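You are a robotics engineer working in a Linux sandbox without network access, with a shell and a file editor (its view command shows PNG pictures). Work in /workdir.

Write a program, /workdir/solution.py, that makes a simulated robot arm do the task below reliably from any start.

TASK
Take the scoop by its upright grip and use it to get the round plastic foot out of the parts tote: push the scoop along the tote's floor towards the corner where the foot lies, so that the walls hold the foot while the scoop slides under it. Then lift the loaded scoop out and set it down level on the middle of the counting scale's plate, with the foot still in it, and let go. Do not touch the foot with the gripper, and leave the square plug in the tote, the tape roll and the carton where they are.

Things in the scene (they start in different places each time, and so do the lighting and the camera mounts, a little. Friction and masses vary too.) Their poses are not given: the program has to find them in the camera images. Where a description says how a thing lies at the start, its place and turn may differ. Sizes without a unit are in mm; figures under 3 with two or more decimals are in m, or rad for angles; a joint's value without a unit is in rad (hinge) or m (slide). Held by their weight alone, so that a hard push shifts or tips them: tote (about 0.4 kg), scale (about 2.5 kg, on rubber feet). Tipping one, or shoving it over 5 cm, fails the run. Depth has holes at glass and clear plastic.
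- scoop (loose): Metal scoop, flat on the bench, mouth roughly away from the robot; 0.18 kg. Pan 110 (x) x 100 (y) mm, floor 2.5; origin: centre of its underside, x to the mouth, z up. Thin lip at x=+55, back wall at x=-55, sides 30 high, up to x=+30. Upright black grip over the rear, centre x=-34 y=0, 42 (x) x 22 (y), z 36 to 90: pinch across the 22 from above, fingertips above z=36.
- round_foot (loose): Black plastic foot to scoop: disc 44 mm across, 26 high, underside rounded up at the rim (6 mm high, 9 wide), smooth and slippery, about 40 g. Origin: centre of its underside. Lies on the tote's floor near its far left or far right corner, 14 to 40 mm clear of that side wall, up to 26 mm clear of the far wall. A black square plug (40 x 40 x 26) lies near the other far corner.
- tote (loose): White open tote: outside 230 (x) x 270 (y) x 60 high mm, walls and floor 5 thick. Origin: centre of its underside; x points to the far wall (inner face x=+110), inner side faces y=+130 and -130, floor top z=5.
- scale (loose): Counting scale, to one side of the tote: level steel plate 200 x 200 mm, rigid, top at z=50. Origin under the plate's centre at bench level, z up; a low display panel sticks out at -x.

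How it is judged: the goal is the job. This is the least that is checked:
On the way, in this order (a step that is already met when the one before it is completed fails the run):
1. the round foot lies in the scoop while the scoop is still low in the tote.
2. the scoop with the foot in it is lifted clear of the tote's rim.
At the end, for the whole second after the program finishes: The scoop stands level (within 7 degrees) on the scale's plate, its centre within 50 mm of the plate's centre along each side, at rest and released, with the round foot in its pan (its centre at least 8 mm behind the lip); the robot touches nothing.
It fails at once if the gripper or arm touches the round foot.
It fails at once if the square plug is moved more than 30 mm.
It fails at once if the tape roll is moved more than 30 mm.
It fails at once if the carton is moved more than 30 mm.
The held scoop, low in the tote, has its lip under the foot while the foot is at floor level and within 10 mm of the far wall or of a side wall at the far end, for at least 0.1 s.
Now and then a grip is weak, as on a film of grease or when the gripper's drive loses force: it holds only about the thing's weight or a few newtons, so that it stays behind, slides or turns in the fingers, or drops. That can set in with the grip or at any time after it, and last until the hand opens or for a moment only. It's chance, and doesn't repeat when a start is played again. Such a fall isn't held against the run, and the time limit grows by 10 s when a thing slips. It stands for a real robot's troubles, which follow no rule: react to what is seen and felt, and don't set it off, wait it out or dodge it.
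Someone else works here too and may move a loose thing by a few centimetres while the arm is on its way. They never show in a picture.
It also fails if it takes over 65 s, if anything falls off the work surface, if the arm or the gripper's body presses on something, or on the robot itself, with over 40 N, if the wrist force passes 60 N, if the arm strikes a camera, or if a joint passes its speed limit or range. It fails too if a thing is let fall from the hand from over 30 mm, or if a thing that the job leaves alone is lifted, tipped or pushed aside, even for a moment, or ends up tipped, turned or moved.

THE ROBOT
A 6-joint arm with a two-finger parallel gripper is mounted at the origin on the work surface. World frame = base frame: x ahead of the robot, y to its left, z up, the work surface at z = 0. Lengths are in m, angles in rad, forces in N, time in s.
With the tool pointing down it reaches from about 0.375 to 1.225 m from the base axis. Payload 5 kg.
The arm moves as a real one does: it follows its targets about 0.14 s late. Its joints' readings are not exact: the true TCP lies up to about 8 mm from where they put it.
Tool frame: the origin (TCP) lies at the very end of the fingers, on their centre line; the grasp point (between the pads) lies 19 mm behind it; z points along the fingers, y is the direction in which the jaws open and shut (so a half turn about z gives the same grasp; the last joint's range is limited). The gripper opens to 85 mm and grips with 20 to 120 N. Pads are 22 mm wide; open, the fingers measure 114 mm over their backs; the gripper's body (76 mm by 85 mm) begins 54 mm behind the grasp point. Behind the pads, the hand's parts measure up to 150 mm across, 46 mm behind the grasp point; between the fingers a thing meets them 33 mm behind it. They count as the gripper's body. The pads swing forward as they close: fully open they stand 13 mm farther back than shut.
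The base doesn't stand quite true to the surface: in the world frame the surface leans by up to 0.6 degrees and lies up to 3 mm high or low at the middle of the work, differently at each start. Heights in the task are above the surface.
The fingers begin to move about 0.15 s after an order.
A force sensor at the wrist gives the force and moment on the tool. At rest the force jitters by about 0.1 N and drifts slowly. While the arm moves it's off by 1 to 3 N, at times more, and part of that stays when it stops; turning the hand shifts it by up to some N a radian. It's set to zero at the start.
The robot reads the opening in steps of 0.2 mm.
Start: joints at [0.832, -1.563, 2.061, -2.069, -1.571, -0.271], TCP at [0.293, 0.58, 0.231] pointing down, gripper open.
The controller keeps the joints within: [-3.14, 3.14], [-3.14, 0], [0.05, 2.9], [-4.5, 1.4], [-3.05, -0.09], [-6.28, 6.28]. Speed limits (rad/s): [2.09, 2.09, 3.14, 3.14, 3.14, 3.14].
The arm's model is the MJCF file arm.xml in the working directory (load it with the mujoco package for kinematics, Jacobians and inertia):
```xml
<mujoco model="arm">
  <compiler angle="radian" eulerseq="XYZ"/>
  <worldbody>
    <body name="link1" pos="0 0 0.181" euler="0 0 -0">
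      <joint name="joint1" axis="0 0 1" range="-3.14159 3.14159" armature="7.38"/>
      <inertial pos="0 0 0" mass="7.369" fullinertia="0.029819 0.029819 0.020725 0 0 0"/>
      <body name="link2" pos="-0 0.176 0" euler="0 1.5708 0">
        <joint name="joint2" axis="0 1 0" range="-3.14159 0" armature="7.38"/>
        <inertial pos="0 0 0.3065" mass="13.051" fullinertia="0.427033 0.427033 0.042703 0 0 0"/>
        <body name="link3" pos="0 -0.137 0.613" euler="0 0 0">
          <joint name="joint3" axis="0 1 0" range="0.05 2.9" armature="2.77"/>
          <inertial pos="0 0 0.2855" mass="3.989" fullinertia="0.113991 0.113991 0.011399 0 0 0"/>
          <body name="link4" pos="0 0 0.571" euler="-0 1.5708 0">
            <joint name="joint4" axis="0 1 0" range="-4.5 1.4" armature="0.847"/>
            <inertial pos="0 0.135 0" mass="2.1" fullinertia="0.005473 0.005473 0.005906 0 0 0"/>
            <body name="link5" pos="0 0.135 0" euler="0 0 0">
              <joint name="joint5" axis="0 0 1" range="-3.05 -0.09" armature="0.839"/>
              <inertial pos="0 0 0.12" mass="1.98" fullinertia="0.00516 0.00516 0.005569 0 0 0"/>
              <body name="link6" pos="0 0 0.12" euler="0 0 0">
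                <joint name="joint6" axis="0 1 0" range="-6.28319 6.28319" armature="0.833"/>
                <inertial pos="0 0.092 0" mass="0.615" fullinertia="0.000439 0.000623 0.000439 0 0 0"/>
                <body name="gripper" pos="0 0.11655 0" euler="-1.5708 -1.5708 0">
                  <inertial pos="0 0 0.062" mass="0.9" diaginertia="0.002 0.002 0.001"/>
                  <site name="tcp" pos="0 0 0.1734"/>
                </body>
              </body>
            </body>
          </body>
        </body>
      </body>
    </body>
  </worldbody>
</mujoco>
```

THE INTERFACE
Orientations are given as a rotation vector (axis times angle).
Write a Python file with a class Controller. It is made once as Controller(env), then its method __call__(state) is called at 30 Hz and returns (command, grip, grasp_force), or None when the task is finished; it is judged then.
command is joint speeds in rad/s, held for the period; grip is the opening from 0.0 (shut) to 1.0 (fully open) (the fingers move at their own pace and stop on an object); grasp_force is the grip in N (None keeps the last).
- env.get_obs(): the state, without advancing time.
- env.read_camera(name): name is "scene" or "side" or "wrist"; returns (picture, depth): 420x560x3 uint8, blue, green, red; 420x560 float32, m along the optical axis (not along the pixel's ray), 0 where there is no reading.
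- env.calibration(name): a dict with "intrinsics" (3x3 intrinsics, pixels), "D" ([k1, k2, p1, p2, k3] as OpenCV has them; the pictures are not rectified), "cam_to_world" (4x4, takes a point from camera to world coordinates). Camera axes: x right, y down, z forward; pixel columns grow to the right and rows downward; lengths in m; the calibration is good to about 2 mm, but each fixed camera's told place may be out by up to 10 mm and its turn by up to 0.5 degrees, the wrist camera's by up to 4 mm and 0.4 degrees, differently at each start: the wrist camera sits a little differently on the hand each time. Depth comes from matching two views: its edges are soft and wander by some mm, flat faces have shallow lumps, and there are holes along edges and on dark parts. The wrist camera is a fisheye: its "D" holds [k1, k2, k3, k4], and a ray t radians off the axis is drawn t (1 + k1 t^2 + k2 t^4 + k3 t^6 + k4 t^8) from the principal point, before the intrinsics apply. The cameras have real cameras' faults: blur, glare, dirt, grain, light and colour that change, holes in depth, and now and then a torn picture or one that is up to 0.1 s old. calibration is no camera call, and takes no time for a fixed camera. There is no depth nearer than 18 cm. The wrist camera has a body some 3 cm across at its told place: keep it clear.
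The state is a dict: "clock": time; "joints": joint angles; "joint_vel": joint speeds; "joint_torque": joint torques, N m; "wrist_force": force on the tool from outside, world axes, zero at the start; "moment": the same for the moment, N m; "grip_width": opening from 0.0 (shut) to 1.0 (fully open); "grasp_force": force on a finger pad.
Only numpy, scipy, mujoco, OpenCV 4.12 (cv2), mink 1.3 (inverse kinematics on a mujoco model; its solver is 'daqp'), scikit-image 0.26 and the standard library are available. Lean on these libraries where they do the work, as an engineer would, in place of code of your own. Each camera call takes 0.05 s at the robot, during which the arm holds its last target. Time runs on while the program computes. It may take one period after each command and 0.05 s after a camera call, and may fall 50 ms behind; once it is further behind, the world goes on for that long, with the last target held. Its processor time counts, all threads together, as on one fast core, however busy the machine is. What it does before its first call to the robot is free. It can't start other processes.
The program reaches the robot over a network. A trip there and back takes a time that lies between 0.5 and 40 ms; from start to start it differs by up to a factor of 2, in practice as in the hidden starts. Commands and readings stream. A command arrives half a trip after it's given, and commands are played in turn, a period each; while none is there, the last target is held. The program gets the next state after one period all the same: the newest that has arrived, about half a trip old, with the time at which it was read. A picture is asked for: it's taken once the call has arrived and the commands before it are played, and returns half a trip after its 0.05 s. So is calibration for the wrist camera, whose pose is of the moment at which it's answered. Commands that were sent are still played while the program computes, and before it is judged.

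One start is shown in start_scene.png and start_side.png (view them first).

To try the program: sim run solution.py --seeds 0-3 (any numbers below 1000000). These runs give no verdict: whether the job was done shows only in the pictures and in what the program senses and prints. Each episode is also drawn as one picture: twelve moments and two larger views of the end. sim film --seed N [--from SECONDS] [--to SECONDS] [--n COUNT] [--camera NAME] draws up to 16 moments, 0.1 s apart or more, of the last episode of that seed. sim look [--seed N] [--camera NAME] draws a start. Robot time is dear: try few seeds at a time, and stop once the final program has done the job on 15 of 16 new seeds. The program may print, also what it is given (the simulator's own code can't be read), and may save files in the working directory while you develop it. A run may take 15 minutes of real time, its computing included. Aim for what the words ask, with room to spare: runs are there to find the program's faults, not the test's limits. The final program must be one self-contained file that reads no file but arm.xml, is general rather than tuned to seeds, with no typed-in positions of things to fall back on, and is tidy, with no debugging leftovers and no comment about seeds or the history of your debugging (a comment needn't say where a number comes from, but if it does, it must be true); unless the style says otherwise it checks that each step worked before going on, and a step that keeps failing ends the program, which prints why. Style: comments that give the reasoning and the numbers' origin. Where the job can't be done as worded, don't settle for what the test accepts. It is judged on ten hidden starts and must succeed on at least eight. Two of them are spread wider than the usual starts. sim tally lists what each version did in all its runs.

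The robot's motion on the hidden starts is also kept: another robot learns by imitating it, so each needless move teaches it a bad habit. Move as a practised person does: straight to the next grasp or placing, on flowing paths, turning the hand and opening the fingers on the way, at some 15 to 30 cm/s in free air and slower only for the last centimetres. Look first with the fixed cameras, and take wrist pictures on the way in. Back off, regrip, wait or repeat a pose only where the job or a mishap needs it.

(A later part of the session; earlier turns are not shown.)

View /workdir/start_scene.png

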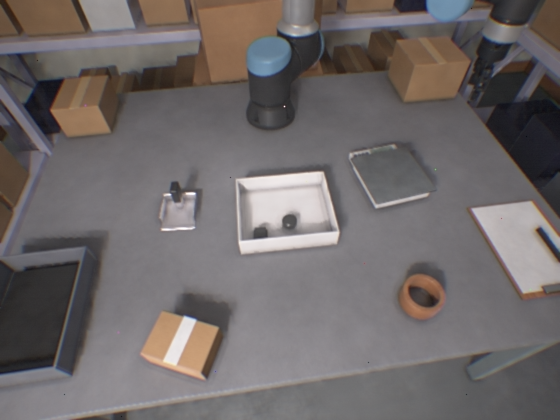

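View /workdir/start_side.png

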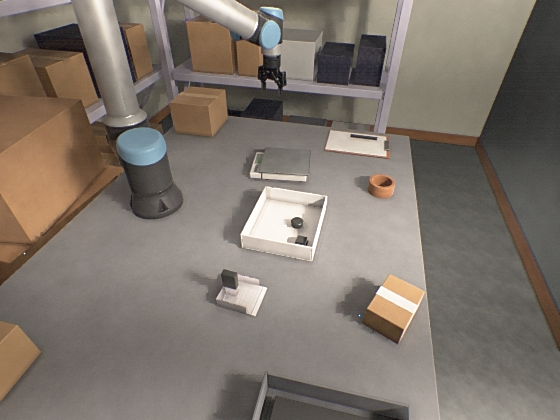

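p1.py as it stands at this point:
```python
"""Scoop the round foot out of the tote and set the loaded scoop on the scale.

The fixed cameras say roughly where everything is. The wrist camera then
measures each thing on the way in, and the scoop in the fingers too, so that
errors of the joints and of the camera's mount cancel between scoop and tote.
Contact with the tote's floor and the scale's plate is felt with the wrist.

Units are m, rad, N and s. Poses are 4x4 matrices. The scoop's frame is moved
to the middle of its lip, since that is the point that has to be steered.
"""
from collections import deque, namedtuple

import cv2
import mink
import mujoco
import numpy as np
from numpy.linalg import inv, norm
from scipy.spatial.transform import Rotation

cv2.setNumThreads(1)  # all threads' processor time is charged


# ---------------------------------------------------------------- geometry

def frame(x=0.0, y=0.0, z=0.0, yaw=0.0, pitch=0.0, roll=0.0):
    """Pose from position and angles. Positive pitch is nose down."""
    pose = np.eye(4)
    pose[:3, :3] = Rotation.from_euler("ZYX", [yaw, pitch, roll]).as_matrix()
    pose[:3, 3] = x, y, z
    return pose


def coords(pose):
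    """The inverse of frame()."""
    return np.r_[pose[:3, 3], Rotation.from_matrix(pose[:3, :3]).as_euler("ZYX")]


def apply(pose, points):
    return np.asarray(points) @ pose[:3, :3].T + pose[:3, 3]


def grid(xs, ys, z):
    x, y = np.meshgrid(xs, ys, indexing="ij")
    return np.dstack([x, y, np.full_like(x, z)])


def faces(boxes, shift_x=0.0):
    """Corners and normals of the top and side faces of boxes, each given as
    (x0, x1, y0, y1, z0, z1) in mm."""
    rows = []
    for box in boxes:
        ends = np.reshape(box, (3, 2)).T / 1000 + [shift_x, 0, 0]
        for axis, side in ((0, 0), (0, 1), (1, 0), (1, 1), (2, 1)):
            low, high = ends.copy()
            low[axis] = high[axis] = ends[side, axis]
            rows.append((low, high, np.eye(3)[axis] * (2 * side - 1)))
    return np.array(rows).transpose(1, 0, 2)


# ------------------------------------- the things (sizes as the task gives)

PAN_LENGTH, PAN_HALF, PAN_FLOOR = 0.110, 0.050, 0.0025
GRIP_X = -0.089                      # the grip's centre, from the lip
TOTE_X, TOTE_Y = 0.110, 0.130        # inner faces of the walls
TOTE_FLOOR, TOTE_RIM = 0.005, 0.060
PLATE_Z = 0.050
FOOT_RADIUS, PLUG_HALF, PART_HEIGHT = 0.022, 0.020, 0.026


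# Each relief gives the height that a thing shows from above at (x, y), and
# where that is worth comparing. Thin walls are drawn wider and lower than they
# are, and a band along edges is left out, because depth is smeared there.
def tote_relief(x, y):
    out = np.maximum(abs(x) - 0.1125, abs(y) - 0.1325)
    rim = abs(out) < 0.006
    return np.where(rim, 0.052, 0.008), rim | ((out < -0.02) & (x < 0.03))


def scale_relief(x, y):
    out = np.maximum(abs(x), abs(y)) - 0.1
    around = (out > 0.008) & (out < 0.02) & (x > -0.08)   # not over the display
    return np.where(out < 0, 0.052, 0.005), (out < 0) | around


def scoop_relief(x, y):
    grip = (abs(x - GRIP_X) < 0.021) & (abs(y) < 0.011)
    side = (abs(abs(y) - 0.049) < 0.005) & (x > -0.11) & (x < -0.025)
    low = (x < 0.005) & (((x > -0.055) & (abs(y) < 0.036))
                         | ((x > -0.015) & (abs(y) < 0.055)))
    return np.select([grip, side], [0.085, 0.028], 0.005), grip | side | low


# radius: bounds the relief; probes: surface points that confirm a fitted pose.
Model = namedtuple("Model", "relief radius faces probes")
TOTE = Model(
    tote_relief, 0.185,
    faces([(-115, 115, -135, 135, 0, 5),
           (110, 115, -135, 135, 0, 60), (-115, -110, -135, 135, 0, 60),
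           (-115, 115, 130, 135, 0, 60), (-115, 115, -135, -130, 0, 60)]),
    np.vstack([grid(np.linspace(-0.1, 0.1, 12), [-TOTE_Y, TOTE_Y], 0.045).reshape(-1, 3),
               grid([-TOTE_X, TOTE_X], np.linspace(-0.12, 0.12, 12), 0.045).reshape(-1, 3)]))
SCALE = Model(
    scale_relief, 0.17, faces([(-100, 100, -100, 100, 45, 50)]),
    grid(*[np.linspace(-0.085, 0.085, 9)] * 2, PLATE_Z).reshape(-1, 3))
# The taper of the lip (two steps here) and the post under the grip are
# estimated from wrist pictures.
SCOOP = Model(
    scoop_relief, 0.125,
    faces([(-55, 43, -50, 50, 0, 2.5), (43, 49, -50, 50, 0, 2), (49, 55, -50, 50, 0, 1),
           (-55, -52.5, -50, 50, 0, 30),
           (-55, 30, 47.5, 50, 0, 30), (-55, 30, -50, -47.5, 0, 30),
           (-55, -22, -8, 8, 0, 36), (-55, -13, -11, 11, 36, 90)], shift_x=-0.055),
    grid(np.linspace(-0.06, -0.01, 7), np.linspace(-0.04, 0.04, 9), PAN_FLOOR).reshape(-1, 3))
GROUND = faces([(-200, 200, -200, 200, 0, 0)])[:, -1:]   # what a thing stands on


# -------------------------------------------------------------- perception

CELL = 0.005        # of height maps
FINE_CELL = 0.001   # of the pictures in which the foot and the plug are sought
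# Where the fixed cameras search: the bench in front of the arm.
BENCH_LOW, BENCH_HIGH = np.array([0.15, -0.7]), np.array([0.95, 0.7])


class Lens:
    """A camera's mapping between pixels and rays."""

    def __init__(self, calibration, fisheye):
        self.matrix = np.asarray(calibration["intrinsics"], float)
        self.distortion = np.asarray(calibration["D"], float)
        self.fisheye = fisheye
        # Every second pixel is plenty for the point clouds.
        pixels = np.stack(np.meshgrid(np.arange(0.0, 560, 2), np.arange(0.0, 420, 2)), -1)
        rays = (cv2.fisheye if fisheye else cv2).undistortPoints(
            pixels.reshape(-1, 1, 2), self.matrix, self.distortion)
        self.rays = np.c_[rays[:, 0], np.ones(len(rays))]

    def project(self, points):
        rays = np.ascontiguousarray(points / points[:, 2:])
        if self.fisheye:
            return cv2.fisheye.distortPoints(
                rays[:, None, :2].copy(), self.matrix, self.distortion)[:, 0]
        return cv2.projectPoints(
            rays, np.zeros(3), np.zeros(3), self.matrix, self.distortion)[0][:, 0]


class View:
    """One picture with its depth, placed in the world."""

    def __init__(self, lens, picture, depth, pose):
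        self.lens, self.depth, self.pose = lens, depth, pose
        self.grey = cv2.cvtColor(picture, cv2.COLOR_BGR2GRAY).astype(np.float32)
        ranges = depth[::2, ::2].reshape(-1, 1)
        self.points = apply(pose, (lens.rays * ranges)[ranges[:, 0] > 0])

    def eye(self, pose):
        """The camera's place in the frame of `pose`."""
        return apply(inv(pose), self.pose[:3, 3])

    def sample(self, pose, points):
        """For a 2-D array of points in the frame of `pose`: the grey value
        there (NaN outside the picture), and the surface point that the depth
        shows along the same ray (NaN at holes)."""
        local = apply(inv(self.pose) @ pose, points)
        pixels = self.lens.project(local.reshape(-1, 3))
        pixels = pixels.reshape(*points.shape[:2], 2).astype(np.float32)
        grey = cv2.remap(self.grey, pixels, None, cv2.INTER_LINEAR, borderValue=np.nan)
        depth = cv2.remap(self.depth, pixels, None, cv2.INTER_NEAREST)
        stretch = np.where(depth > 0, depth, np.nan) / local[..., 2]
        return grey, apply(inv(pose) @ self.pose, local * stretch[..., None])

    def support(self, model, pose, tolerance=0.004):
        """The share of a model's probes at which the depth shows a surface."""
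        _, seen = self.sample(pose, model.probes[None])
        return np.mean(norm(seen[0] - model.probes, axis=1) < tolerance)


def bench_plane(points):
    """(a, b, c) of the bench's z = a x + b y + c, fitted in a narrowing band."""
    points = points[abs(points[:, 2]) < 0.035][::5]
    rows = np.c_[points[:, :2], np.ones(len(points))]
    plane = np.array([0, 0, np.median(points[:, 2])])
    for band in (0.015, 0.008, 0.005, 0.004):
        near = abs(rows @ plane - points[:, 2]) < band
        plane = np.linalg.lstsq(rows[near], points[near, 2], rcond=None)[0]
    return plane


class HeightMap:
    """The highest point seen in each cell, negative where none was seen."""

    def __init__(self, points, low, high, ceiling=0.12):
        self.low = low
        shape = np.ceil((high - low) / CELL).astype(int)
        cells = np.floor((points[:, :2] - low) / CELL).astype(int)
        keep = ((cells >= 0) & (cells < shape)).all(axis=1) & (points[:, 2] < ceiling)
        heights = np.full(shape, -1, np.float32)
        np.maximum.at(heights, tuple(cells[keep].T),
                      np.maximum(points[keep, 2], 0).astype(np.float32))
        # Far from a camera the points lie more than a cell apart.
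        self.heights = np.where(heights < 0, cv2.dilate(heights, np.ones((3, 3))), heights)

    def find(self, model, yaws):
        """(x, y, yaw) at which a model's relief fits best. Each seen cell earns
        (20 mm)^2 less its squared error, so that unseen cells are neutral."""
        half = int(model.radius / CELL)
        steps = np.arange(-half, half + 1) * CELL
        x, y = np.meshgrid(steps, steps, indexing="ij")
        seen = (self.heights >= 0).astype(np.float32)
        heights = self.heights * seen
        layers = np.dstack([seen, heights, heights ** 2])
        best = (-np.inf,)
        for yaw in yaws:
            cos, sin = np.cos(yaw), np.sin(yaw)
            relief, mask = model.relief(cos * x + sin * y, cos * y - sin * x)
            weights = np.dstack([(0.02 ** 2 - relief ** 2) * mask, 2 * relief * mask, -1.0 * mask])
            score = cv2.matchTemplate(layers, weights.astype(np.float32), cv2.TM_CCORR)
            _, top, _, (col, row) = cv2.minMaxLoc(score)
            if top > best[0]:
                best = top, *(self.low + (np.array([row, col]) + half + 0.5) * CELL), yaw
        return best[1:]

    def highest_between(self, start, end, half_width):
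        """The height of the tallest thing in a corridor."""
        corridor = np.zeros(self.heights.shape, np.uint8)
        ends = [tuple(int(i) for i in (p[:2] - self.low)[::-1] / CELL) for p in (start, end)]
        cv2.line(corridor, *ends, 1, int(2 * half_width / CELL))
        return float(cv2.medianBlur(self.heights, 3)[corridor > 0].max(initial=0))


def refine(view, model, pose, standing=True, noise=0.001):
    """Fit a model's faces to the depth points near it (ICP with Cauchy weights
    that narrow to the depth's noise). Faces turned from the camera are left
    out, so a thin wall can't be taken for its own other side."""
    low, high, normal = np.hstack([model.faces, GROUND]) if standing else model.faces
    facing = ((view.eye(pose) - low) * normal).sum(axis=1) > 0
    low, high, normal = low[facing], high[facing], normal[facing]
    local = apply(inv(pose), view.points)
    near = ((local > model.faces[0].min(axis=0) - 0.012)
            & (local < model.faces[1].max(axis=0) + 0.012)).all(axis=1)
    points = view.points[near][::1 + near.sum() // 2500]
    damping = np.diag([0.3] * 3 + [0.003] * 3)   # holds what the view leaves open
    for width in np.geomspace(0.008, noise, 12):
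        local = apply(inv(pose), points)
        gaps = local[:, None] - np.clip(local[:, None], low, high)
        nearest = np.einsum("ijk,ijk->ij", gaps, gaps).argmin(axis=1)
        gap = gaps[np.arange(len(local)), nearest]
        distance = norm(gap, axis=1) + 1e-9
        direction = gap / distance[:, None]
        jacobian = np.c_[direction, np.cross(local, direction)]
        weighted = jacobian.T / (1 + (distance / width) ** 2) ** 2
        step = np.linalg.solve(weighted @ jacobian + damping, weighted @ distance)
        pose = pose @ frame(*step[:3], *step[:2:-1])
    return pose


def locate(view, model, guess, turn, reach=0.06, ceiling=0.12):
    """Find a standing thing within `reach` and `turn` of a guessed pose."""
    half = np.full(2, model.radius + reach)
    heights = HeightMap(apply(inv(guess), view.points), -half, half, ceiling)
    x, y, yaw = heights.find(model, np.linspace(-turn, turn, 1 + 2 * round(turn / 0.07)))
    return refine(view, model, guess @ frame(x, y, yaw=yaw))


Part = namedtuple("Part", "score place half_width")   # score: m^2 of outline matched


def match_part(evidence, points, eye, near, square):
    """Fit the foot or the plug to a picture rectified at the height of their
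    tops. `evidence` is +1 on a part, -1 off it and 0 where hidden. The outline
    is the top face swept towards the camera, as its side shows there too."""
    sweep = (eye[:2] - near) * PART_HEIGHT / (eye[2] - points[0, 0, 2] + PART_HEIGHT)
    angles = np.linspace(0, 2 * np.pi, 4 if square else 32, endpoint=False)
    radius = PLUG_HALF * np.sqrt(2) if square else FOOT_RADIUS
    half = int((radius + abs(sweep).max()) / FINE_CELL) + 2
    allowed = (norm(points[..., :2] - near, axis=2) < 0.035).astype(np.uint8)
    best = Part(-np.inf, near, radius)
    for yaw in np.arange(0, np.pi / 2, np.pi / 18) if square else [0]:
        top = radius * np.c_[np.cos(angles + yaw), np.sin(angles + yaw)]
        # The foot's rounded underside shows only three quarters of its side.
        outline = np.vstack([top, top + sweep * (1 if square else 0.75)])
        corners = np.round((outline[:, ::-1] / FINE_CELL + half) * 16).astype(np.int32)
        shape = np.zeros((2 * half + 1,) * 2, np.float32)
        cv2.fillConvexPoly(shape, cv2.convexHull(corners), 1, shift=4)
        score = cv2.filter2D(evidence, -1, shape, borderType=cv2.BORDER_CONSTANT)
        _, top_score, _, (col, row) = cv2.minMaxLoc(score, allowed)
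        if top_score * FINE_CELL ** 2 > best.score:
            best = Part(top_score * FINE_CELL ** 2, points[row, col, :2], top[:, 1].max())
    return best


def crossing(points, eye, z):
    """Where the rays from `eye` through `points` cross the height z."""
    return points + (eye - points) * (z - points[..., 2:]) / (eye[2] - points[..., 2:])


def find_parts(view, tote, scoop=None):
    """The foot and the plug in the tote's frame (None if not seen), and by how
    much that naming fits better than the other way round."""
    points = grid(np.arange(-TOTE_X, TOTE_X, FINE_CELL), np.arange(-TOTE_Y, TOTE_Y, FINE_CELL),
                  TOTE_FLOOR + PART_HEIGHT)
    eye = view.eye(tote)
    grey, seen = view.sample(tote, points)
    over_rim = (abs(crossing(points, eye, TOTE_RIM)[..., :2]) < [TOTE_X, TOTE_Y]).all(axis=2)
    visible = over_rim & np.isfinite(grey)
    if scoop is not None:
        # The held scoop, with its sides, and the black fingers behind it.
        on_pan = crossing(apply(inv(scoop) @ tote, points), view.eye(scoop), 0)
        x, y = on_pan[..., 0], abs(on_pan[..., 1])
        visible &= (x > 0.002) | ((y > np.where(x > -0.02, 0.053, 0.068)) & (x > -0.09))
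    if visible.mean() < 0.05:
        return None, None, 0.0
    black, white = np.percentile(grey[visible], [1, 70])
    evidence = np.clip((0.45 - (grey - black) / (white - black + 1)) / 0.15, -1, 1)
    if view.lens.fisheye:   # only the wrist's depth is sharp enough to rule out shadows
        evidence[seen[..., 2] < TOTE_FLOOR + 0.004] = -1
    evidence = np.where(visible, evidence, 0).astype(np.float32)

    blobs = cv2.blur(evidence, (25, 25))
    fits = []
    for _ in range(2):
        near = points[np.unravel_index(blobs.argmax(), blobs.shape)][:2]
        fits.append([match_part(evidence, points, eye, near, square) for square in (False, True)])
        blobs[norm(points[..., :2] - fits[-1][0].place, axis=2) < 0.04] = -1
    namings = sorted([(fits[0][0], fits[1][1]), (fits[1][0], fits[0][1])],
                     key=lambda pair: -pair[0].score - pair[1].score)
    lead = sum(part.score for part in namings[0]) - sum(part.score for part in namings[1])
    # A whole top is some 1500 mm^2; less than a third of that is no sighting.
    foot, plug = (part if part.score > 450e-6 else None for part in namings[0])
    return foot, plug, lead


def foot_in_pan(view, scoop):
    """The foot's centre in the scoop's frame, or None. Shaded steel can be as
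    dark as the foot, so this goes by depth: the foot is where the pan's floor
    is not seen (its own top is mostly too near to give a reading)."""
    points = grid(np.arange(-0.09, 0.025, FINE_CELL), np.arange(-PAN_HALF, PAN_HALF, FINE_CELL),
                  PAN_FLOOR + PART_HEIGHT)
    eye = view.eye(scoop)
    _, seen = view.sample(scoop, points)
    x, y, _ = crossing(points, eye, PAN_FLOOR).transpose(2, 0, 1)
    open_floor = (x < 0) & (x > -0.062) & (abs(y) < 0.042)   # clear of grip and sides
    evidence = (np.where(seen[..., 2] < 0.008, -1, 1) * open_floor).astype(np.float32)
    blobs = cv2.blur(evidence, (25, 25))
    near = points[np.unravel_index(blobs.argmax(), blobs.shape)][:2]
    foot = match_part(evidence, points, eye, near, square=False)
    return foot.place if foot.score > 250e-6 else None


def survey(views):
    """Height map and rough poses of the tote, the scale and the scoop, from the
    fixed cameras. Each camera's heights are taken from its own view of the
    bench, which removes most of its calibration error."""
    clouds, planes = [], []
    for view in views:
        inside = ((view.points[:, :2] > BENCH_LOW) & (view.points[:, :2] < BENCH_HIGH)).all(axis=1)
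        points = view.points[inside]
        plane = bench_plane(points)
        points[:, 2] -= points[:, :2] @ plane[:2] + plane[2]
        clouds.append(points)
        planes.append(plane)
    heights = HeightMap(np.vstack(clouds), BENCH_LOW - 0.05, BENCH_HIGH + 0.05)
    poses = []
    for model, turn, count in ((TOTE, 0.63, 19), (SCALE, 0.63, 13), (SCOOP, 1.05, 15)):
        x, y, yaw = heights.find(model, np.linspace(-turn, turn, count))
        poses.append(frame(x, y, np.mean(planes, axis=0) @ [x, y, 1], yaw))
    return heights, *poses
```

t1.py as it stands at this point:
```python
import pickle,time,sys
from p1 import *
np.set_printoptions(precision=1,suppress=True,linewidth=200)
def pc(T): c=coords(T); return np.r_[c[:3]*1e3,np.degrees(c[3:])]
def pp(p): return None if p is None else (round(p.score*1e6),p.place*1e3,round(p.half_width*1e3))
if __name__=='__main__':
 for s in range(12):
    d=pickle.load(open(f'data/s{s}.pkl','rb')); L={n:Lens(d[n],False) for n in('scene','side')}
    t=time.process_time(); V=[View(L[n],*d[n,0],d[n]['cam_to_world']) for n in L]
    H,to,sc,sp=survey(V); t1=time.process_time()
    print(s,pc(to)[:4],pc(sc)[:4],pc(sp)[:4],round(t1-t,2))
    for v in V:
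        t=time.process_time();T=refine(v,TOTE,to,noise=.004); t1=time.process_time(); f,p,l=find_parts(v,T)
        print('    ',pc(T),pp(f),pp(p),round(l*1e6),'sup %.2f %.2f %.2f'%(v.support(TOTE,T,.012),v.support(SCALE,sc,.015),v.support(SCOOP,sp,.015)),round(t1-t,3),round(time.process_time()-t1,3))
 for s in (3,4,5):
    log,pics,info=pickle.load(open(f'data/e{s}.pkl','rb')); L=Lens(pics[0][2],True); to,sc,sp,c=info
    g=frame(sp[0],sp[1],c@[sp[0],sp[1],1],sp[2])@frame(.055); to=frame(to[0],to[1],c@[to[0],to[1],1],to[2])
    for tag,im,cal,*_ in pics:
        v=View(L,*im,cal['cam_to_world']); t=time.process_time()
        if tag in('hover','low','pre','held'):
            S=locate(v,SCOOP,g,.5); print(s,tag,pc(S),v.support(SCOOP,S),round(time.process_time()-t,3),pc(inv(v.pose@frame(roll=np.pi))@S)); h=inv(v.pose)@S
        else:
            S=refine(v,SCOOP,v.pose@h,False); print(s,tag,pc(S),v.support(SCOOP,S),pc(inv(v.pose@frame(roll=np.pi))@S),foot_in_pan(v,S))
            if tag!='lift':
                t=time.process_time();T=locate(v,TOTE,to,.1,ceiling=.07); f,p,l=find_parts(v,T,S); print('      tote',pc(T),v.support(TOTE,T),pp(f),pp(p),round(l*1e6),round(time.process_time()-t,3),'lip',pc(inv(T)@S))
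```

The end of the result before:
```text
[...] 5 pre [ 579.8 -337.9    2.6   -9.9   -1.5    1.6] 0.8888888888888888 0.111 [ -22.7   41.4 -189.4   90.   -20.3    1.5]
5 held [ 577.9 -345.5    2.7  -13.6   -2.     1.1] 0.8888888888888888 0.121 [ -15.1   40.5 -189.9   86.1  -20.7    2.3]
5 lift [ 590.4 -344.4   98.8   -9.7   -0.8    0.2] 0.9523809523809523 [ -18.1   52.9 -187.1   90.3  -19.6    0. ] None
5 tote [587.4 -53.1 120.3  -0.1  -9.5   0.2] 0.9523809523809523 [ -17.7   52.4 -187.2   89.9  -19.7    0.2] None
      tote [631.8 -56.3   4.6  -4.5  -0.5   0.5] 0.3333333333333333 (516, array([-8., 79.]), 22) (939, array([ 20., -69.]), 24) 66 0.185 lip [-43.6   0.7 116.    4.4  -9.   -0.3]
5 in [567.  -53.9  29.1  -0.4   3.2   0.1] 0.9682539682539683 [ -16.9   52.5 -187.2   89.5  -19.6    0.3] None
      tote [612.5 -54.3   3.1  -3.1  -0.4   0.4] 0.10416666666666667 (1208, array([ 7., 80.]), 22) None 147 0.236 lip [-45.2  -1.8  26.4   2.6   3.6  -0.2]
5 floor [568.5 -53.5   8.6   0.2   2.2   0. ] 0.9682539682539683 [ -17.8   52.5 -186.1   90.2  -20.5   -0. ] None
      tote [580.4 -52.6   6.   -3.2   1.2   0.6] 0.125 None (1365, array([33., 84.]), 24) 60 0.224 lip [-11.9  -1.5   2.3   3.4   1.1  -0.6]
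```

```bash
cd /workdir; python - <<'E'
s=open('p1.py').read()
s=s.replace('''Each seen cell earns
        (20 mm)^2 less its squared error, so that unseen cells are neutral."""''','''Seen cells cost their
        squared error, and earn (25 mm)^2 where the relief is raised, so that
        finding a part of the thing beats finding nothing. Unseen cells are neutral."""''')
s=s.replace('''            weights = np.dstack([(0.02 ** 2 - relief ** 2) * mask, 2 * relief * mask, -1.0 * mask])
''','''            reward = 0.025 ** 2 * (relief > 0.02)
            weights = np.dstack([(reward - relief ** 2) * mask, 2 * relief * mask, -1.0 * mask])
''')
s=s.replace('def refine(view, model, pose, standing=True, noise=0.001):','def refine(view, model, pose, held=False, noise=0.001):')
s=s.replace('''own other side."""
    low, high, normal = np.hstack([model.faces, GROUND]) if standing else model.faces''','''own other side. A held scoop
    can only slide and turn in the plane of the pads."""
    low, high, normal = model.faces if held else np.hstack([model.faces, GROUND])''')
s=s.replace("near.sum() // 2500","near.sum() // 1500").replace("noise, 12)","noise, 9)")
s=s.replace('''leaves open
''','''leaves open
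    if held:
        damping[[1, 5], [1, 5]] = 1e6
''')
s=s.replace('''Part = namedtuple(''','''def align_lip(view, scoop):
    """Correct x, y and yaw of the lifted scoop by the outline of its lip, since
    its sides are too near the camera to give depth."""
    step = 0.0005
    points = grid(np.arange(-0.018, 0.012, step), np.arange(-0.062, 0.062, step), 0.001)
    _, seen = view.sample(scoop, points)
    steel = cv2.medianBlur((abs(seen[..., 2]) < 0.008).astype(np.uint8), 5)
    ys = points[0, :, 1]
    middle = abs(ys) < 0.04
    slope, front = np.polyfit(ys[middle], points[0, 0, 0] + step * steel[:, middle].sum(axis=0), 1)
    across = ys[steel[:20].mean(axis=0) > 0.5]
    if abs(step * len(across) - 2 * PAN_HALF) > 0.006 or abs(front) > 0.005 or abs(slope) > 0.06:
        return scoop   # the outline is not all there
    return scoop @ frame(front, across.mean(), yaw=-slope)


Part = namedtuple(''')
s=s.replace("FINE_CELL = 0.001  ","FINE_CELL = 0.0015 ").replace("(25, 25)","(17, 17)")
open('p1.py','w').write(s)
t=open('t1.py').read().replace("v.pose@h,False)","v.pose@h0,True)").replace("h=inv(v.pose)@S","h=inv(v.pose)@S\n            if tag=='low': S0=S\n            if tag=='held': hand=v.pose@inv(M)@frame(roll=np.pi); c=coords(inv(hand)@S0); h0=inv(v.pose)@hand@frame(c[0],0,c[2])").replace("if __name__","M=np.array([[5e-4,-.9467,-.3222,.0829],[1,6e-4,-3e-4,.0184],[4e-4,-.3222,.9467,-.1431],[0,0,0,1]])\nif __name__").replace("pc(inv(v.pose@frame(roll=np.pi))@S)","pc(inv(v.pose@inv(M)@frame(roll=np.pi))@S)")
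open('t1.py','w').write(t)
E
export OMP_NUM_THREADS=1 OPENBLAS_NUM_THREADS=1; python t1.py
```

```text
0 [632.5  -7.5   7.2  -8. ] [ 547.5 -327.5    4.1   -6. ] [517.5 432.5  13.    8.6] 0.55
     [634.7  -7.3  11.8  -9.5   0.2   0.7] (1324, array([ 58., -46.]), 22) (1064, array([91. , 90.5]), 27) 288 sup 0.77 1.00 0.90 0.021 0.097
     [639.4  -8.2   7.3  -9.9  -0.4   1.4] (2275, array([83.5, 75.5]), 22) (1520, array([ 53.5, -58. ]), 22) 9 sup 0.71 0.99 0.62 0.022 0.099
1 [472.5  32.5  -2.7   8. ] [412.5 322.5  -2.    6. ] [ 442.5 -322.5   -2.4  -17.2] 0.6
     [477.2  30.1   1.1   8.6  -0.   -0.1] (1097, array([ 56.5, -77.5]), 22) (1053, array([80.5, 75.5]), 22) 106 sup 0.85 1.00 0.92 0.017 0.085
     [473.5  31.6  -1.6   8.    0.4   0.1] (1829, array([71.5, 68. ]), 22) (979, array([ 47.5, -89.5]), 22) 176 sup 0.73 0.70 0.94 0.018 0.087
2 [647.5  32.5  -0.5  -8. ] [ 597.5 -287.5   -4.8   -6. ] [572.5 352.5   3.2   8.6] 0.5
     [651.   31.2   0.4  -8.4   0.    0.9] (1131, array([50.5, 14. ]), 22) (1274, array([85., 86.]), 22) 258 sup 0.85 1.00 0.92 0.017 0.085
     [659.7  30.2   3.3  -8.6  -0.6   1.1] (1444, array([52., 11.]), 22) (2146, array([86.5, 80. ]), 22) 278 sup 0.71 1.00 0.62 0.02 0.087
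3 [492.5  17.5  -7.    0. ] [437.5 372.5  -8.4 -12. ] [ 517.5 -307.5   -6.1   -8.6] 0.53
     [495.4  16.3  -1.3   1.6  -0.5   0.1] (1507, array([ 56.5, -70. ]), 22) (999, array([77.5, 74. ]), 24) 74 sup 0.75 0.95 0.95 0.019 0.085
     [499.2  18.8  -7.    1.5  -2.    0.7] (1754, array([67., 65.]), 22) (1380, array([ 49. , -80.5]), 22) 105 sup 0.73 0.69 0.90 0.023 0.093
4 [612.5 -52.5   3.9  -8. ] [ 547.5 -392.5    4.7    6. ] [567.5 402.5   4.5  17.2] 0.5
     [615.1 -55.9  12.8  -7.9   0.7   0.1] (1398, array([ 53.5, -94. ]), 22) (901, array([86.5, 78.5]), 22) 278 sup 0.94 0.95 0.83 0.02 0.079
     [615.  -52.6  -0.1  -7.6   0.6   1. ] (776, array([  50.5, -103. ]), 22) (1921, array([79., 74.]), 22) 136 sup 0.71 0.93 0.86 0.022 0.087
5 [577.5 -47.5   3.1  -4. ] [517.5 272.5   6.    6. ] [ 607.5 -332.5    0.6    0. ] 0.63
     [585.1 -59.2   9.2  -3.2  -0.2   0.2] (1299, array([44.5, 77. ]), 22) (1562, array([ 74.5, -73. ]), 24) 272 sup 0.81 0.94 0.95 0.026 0.096
     [575.4 -46.6   1.5  -4.    0.    1.3] (1125, array([37. , 69.5]), 22) (1326, array([ 68.5, -82. ]), 22) 325 sup 0.73 0.99 0.98 0.036 0.126
6 [577.5  12.5   3.3  -4. ] [ 467.5 -292.5    2.5    6. ] [602.5 422.5   4.5 -17.2] 0.7
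     [577.3   0.3   5.9  -2.    0.1   0. ] (1275, array([83.5, 92. ]), 22) (1626, array([ 73., -97.]), 28) 171 sup 0.79 0.98 0.98 0.027 0.113
     [579.1  10.9   3.6  -3.2  -0.3  -0. ] (2456, array([83.5, 77. ]), 22) (3020, array([85., 86.]), 28) 127 sup 0.73 1.00 0.81 0.029 0.123
7 [627.5 -42.5   4.3  -4. ] [ 562.5 -387.5    0.6   -6. ] [427.5 427.5   8.8  17.2] 0.63
     [627.2 -41.4   7.2  -5.8   0.2   0.6] (1800, array([ 68.5, -64. ]), 22) (1719, array([77.5, 95. ]), 28) 143 sup 0.85 1.00 0.86 0.018 0.091
     [630.3 -43.3   4.1  -4.9  -0.9   0.9] (1939, array([71.5, 80. ]), 22) (1646, array([ 64., -73.]), 22) 172 sup 0.73 1.00 0.75 0.028 0.117
8 [537.5 -72.5  -1.6   8. ] [ 472.5 -422.5    0.5    6. ] [522.5 387.5  -4.   -8.6] 0.62
     [543.5 -70.4  -1.    6.2  -0.1  -0.3] (1130, array([73., 23.]), 22) (1203, array([ 73., -85.]), 22) 22 sup 0.75 0.99 1.00 0.025 0.115
     [532.7 -77.6   1.8   6.    0.6  -0.1] (1530, array([64. , 18.5]), 22) (1310, array([ 68.5, -92.5]), 28) 428 sup 0.77 0.98 0.76 0.032 0.125
9 [497.5 112.5  -5.3   8. ] [ 412.5 -212.5   -5.8   -6. ] [507.5 317.5  -4.6  -8.6] 0.65
     [503.3 102.9  -0.2   5.7   0.1   0. ] (1129, array([41.5, 69.5]), 22) (1387, array([ 73., -88.]), 24) 282 sup 0.83 1.00 0.94 0.017 0.082
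     [500.5 110.7  -4.8   5.6   0.    1. ] (2041, array([37. , 63.5]), 22) (678, array([ 68.5, -94. ]), 24) 191 sup 0.65 1.00 0.32 0.018 0.093
10 [542.5 -32.5   3.5  -8. ] [ 457.5 -352.5    1.    -6. ] [492.5 322.5   7.3 -17.2] 0.53
     [546.9 -34.6   6.4  -7.6   0.5   0.5] (1647, array([ 65.5, -31. ]), 22) (1010, array([83.5, 72.5]), 22) 57 sup 0.83 0.98 1.00 0.016 0.097
     [535.8 -30.7   5.3  -7.    0.7   1.3] (1539, array([ 59.5, -37. ]), 22) (1957, array([80.5, 69.5]), 22) 176 sup 0.79 1.00 0.95 0.032 0.085
11 [542.5 -87.5   2.1  -8. ] [ 482.5 -402.5    2.8    6. ] [452.5 397.5   0.8   0. ] 0.55
     [542.3 -91.9  -0.5  -8.9   0.4  -0.1] (1275, array([38.5, 27.5]), 22) (734, array([ 91., -76.]), 22) 218 sup 0.75 1.00 0.94 0.017 0.077
     [551.  -89.2  10.   -8.5  -1.   -0.1] (1830, array([35.5, 15.5]), 22) (1253, array([ 89.5, -88. ]), 22) 316 sup 0.83 1.00 0.41 0.022 0.09
3 hover [ 503.9 -291.2    4.6   -9.8   -1.1    0.2] 0.9841269841269841 0.066 [  78.7   14.3 -165.5    0.2   -1.1    0.2]
3 low [ 504.2 -291.3    4.3  -10.    -0.9    0.3] 0.9841269841269841 0.082 [  78.9   14.3 -110.7   -0.    -0.9    0.3]
3 pre [ 452.4 -333.9    4.    -4.9   -2.4    1.4] 0.8253968253968254 0.06 [ 35.4 -36.7 -48.1   5.1  -2.4   1.4]
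3 held [ 479.1 -312.     4.9  -21.    -2.3    1.1] 0.9523809523809523 0.072 [ 57.6 -10.3 -47.4 -11.   -2.2   1.1]
3 lift [ 502.8 -305.4  101.5  -10.    -1.     0.1] 0.9841269841269841 [ 80.1   0.  -48.4   0.   -1.    0.1] None
3 tote [509.1  17.5 123.8   0.   -9.6   0.2] 1.0 [ 79.4   0.  -48.4  -0.   -1.    0.2] None
      tote [487.7  16.5   4.7   1.8  -1.    0.3] 0.4791666666666667 (983, array([73., 77.]), 22) (989, array([ 55., -67.]), 28) 99 0.106 lip [ 23.3   1.1 118.7  -1.7  -8.6  -0.1]
3 in [489.8  17.5  31.3   0.    2.8   0.2] 1.0 [ 79.9  -0.  -48.3  -0.   -1.2   0.2] None
      tote [548.2  15.5   5.    0.   -0.9   0.2] 0.041666666666666664 (756, array([ -8., -67.]), 22) (500, array([11.5, 77. ]), 22) 49 0.125 lip [-58.    2.2  27.1  -0.1   3.7  -0.1]
3 floor [492.1  17.    8.7   0.    2.2   0.1] 0.9841269841269841 [ 80.8  -0.  -47.4  -0.   -1.7   0.2] None
      tote [544.6  71.9   2.5  -2.3   2.5  -1. ] 0.0 (619, array([  -5. , -125.5]), 22) (524, array([13. , 21.5]), 22) 9 0.153 lip [-50.6 -57.    3.    2.3  -0.4   1.1]
4 hover [574.2 411.2   6.2  21.3  -0.2   0.2] 1.0 0.093 [ 100.1    1.2 -163.9    1.3   -0.2    0.2]
4 low [571.  410.9   6.   21.9  -0.3   0.2] 1.0 0.082 [  97.     2.  -109.1    1.9   -0.3    0.2]
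4 pre [542.9 393.4   6.7  13.8  -1.9   0.8] 0.7936507936507936 0.075 [ 64.7  -4.8 -45.4  -6.2  -1.9   0.8]
4 held [542.6 392.9   6.7  11.4  -1.5   0.9] 0.8095238095238095 0.065 [ 63.8  -5.2 -45.6  -8.6  -1.5   0.9]
4 lift [575.  410.2 102.5  20.    0.1   0.2] 0.6825396825396826 [100.7  -0.  -47.3  -0.    0.1   0.2] [-0. -0.]
4 tote [649.4 -57.7 128.1  -8.   -8.5   0.2] 0.6825396825396826 [100.5  -0.  -47.3  -0.    0.1   0.2] [-0.  0.]
      tote [627.3 -53.4   6.   -7.9  -0.1  -0. ] 0.5 (1158, array([ 47.5, -92.5]), 22) (1099, array([70., 74.]), 22) 13 0.099 lip [ 22.6  -1.3 122.   -0.1  -8.4   0.2]
4 in [630.2 -55.   30.6  -8.    4.1   0.2] 0.6666666666666666 [100.6  -0.  -47.3  -0.    0.1   0.2] [-0. -0.]
      tote [667.  -58.8   5.3  -7.7  -0.   -0. ] 0.041666666666666664 None None 20 0.097 lip [-37.   -1.2  25.4  -0.3   4.1   0.3]
4 floor [632.1 -55.5   9.4  -8.    3.3   0.1] 0.5714285714285714 [101.4  -0.  -46.1  -0.   -0.6   0.2] [-0. -0.]
      tote [627.1 -53.7   6.1  -8.1  -0.7   0.1] 0.16666666666666666 None (599, array([  46. , -101.5]), 22) 72 0.095 lip [ 5.3 -1.1  3.3  0.1  4.   0. ]
5 hover [ 609.6 -337.7    2.5   -5.1   -0.8    0.1] 1.0 0.061 [  90.3    9.8 -167.5    4.9   -0.8    0.1]
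5 low [ 609.6 -337.2    1.8   -5.    -0.6    0.2] 0.9841269841269841 0.06 [  90.2   10.3 -113.3    5.    -0.6    0.2]
5 pre [ 579.3 -341.2    2.5  -14.    -1.9    1.3] 0.873015873015873 0.06 [ 61.1   1.  -49.5  -4.   -1.9   1.3]
5 held [ 565.8 -344.6    2.6  -15.9   -1.9    1.3] 0.7301587301587301 0.067 [ 48.   -4.4 -49.8  -5.9  -1.9   1.3]
5 lift [ 609.7 -347.5   98.7  -10.    -0.5    0.3] 1.0 [ 92.2  -0.  -51.2  -0.   -0.5   0.3] None
5 tote [607.2 -52.5 123.    0.   -9.    0.2] 0.9841269841269841 [ 92.3   0.  -51.2   0.   -0.5   0.2] None
      tote [588.8 -53.    4.2  -4.4  -0.5   0.4] 0.5208333333333334 (1091, array([ 61., -67.]), 22) (681, array([32.5, 77. ]), 28) 5 0.103 lip [ 19.4   2.9 118.6   4.5  -8.5  -0.2]
5 in [586.6 -52.5  27.6   0.    3.5   0.2] 0.9841269841269841 [ 92.    0.  -51.1   0.   -0.5   0.2] None
      tote [631.6 -54.7   3.2  -2.4  -0.4   0.4] 0.020833333333333332 (1223, array([-11.,  80.]), 22) None 121 0.099 lip [-44.9   0.5  24.6   2.4   3.9  -0.2]
5 floor [588.6 -52.9   7.1  -0.    2.7   0.1] 0.9841269841269841 [ 92.8  -0.  -50.1  -0.   -1.2   0.1] None
      tote [580.2 -52.4   5.2  -3.1   1.6   0.8] 0.10416666666666667 None (1488, array([32.5, 86. ]), 24) 90 0.097 lip [ 8.4 -0.   2.1  3.1  1.1 -0.8]
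```

```bash
cd /workdir; cat > t2.py <<'E'
from t1 import *
import p1
o=[]; mp=p1.match_part
def spy(e,pts,eye,near,square):
    r=mp(e,pts,eye,near,square); print(square,pp(r)); spy.e=e; spy.pts=pts; return r
p1.match_part=spy
for s in (3,4,5):
    log,pics,info=pickle.load(open(f'data/e{s}.pkl','rb')); L=Lens(pics[0][2],True); to,sc,sp,c=info
    to=frame(to[0],to[1],c@[to[0],to[1],1],to[2]); tag,im,cal,*_=pics[5]; v=View(L,*im,cal['cam_to_world'])
    S=refine(v,SCOOP,v.pose@inv(M)@frame(roll=np.pi)@frame({3:.08,4:.1,5:.092}[s],0,-.048),True); S2=align_lip(v,S); print(pc(inv(S)@S2))
    T=locate(v,TOTE,to,.1,ceiling=.07); find_parts(v,T,S2); g,seen=v.sample(T,spy.pts)
    o.append(np.vstack([np.nan_to_num(g)*1.4,(spy.e+1)*127,np.nan_to_num(seen[...,2])*4000]))
cv2.imwrite('a.png',cv2.resize(np.clip(np.hstack(o),0,255).astype('u1'),None,fx=3,fy=3))
E
python t2.py
```

View /workdir/a.png

```text
[-0.1  0.3 -0.   0.3  0.   0. ]
False (1118, array([ 55. , -65.5]), 22)
True (978, array([ 55., -67.]), 28)
False (983, array([73., 77.]), 22)
True (749, array([74.5, 77. ]), 24)
[-0.  0. -0.  0.  0. -0.]
False (1158, array([ 47.5, -92.5]), 22)
True (1031, array([ 47.5, -92.5]), 28)
False (1213, array([71.5, 75.5]), 22)
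True (1099, array([70., 74.]), 22)
[-2.   2.   0.   1.9  0.   0. ]
False (1082, array([ 61., -67.]), 22)
True (1004, array([ 59.5, -67. ]), 22)
False (892, array([32.5, 77. ]), 22)
True (808, array([32.5, 77. ]), 28)
```

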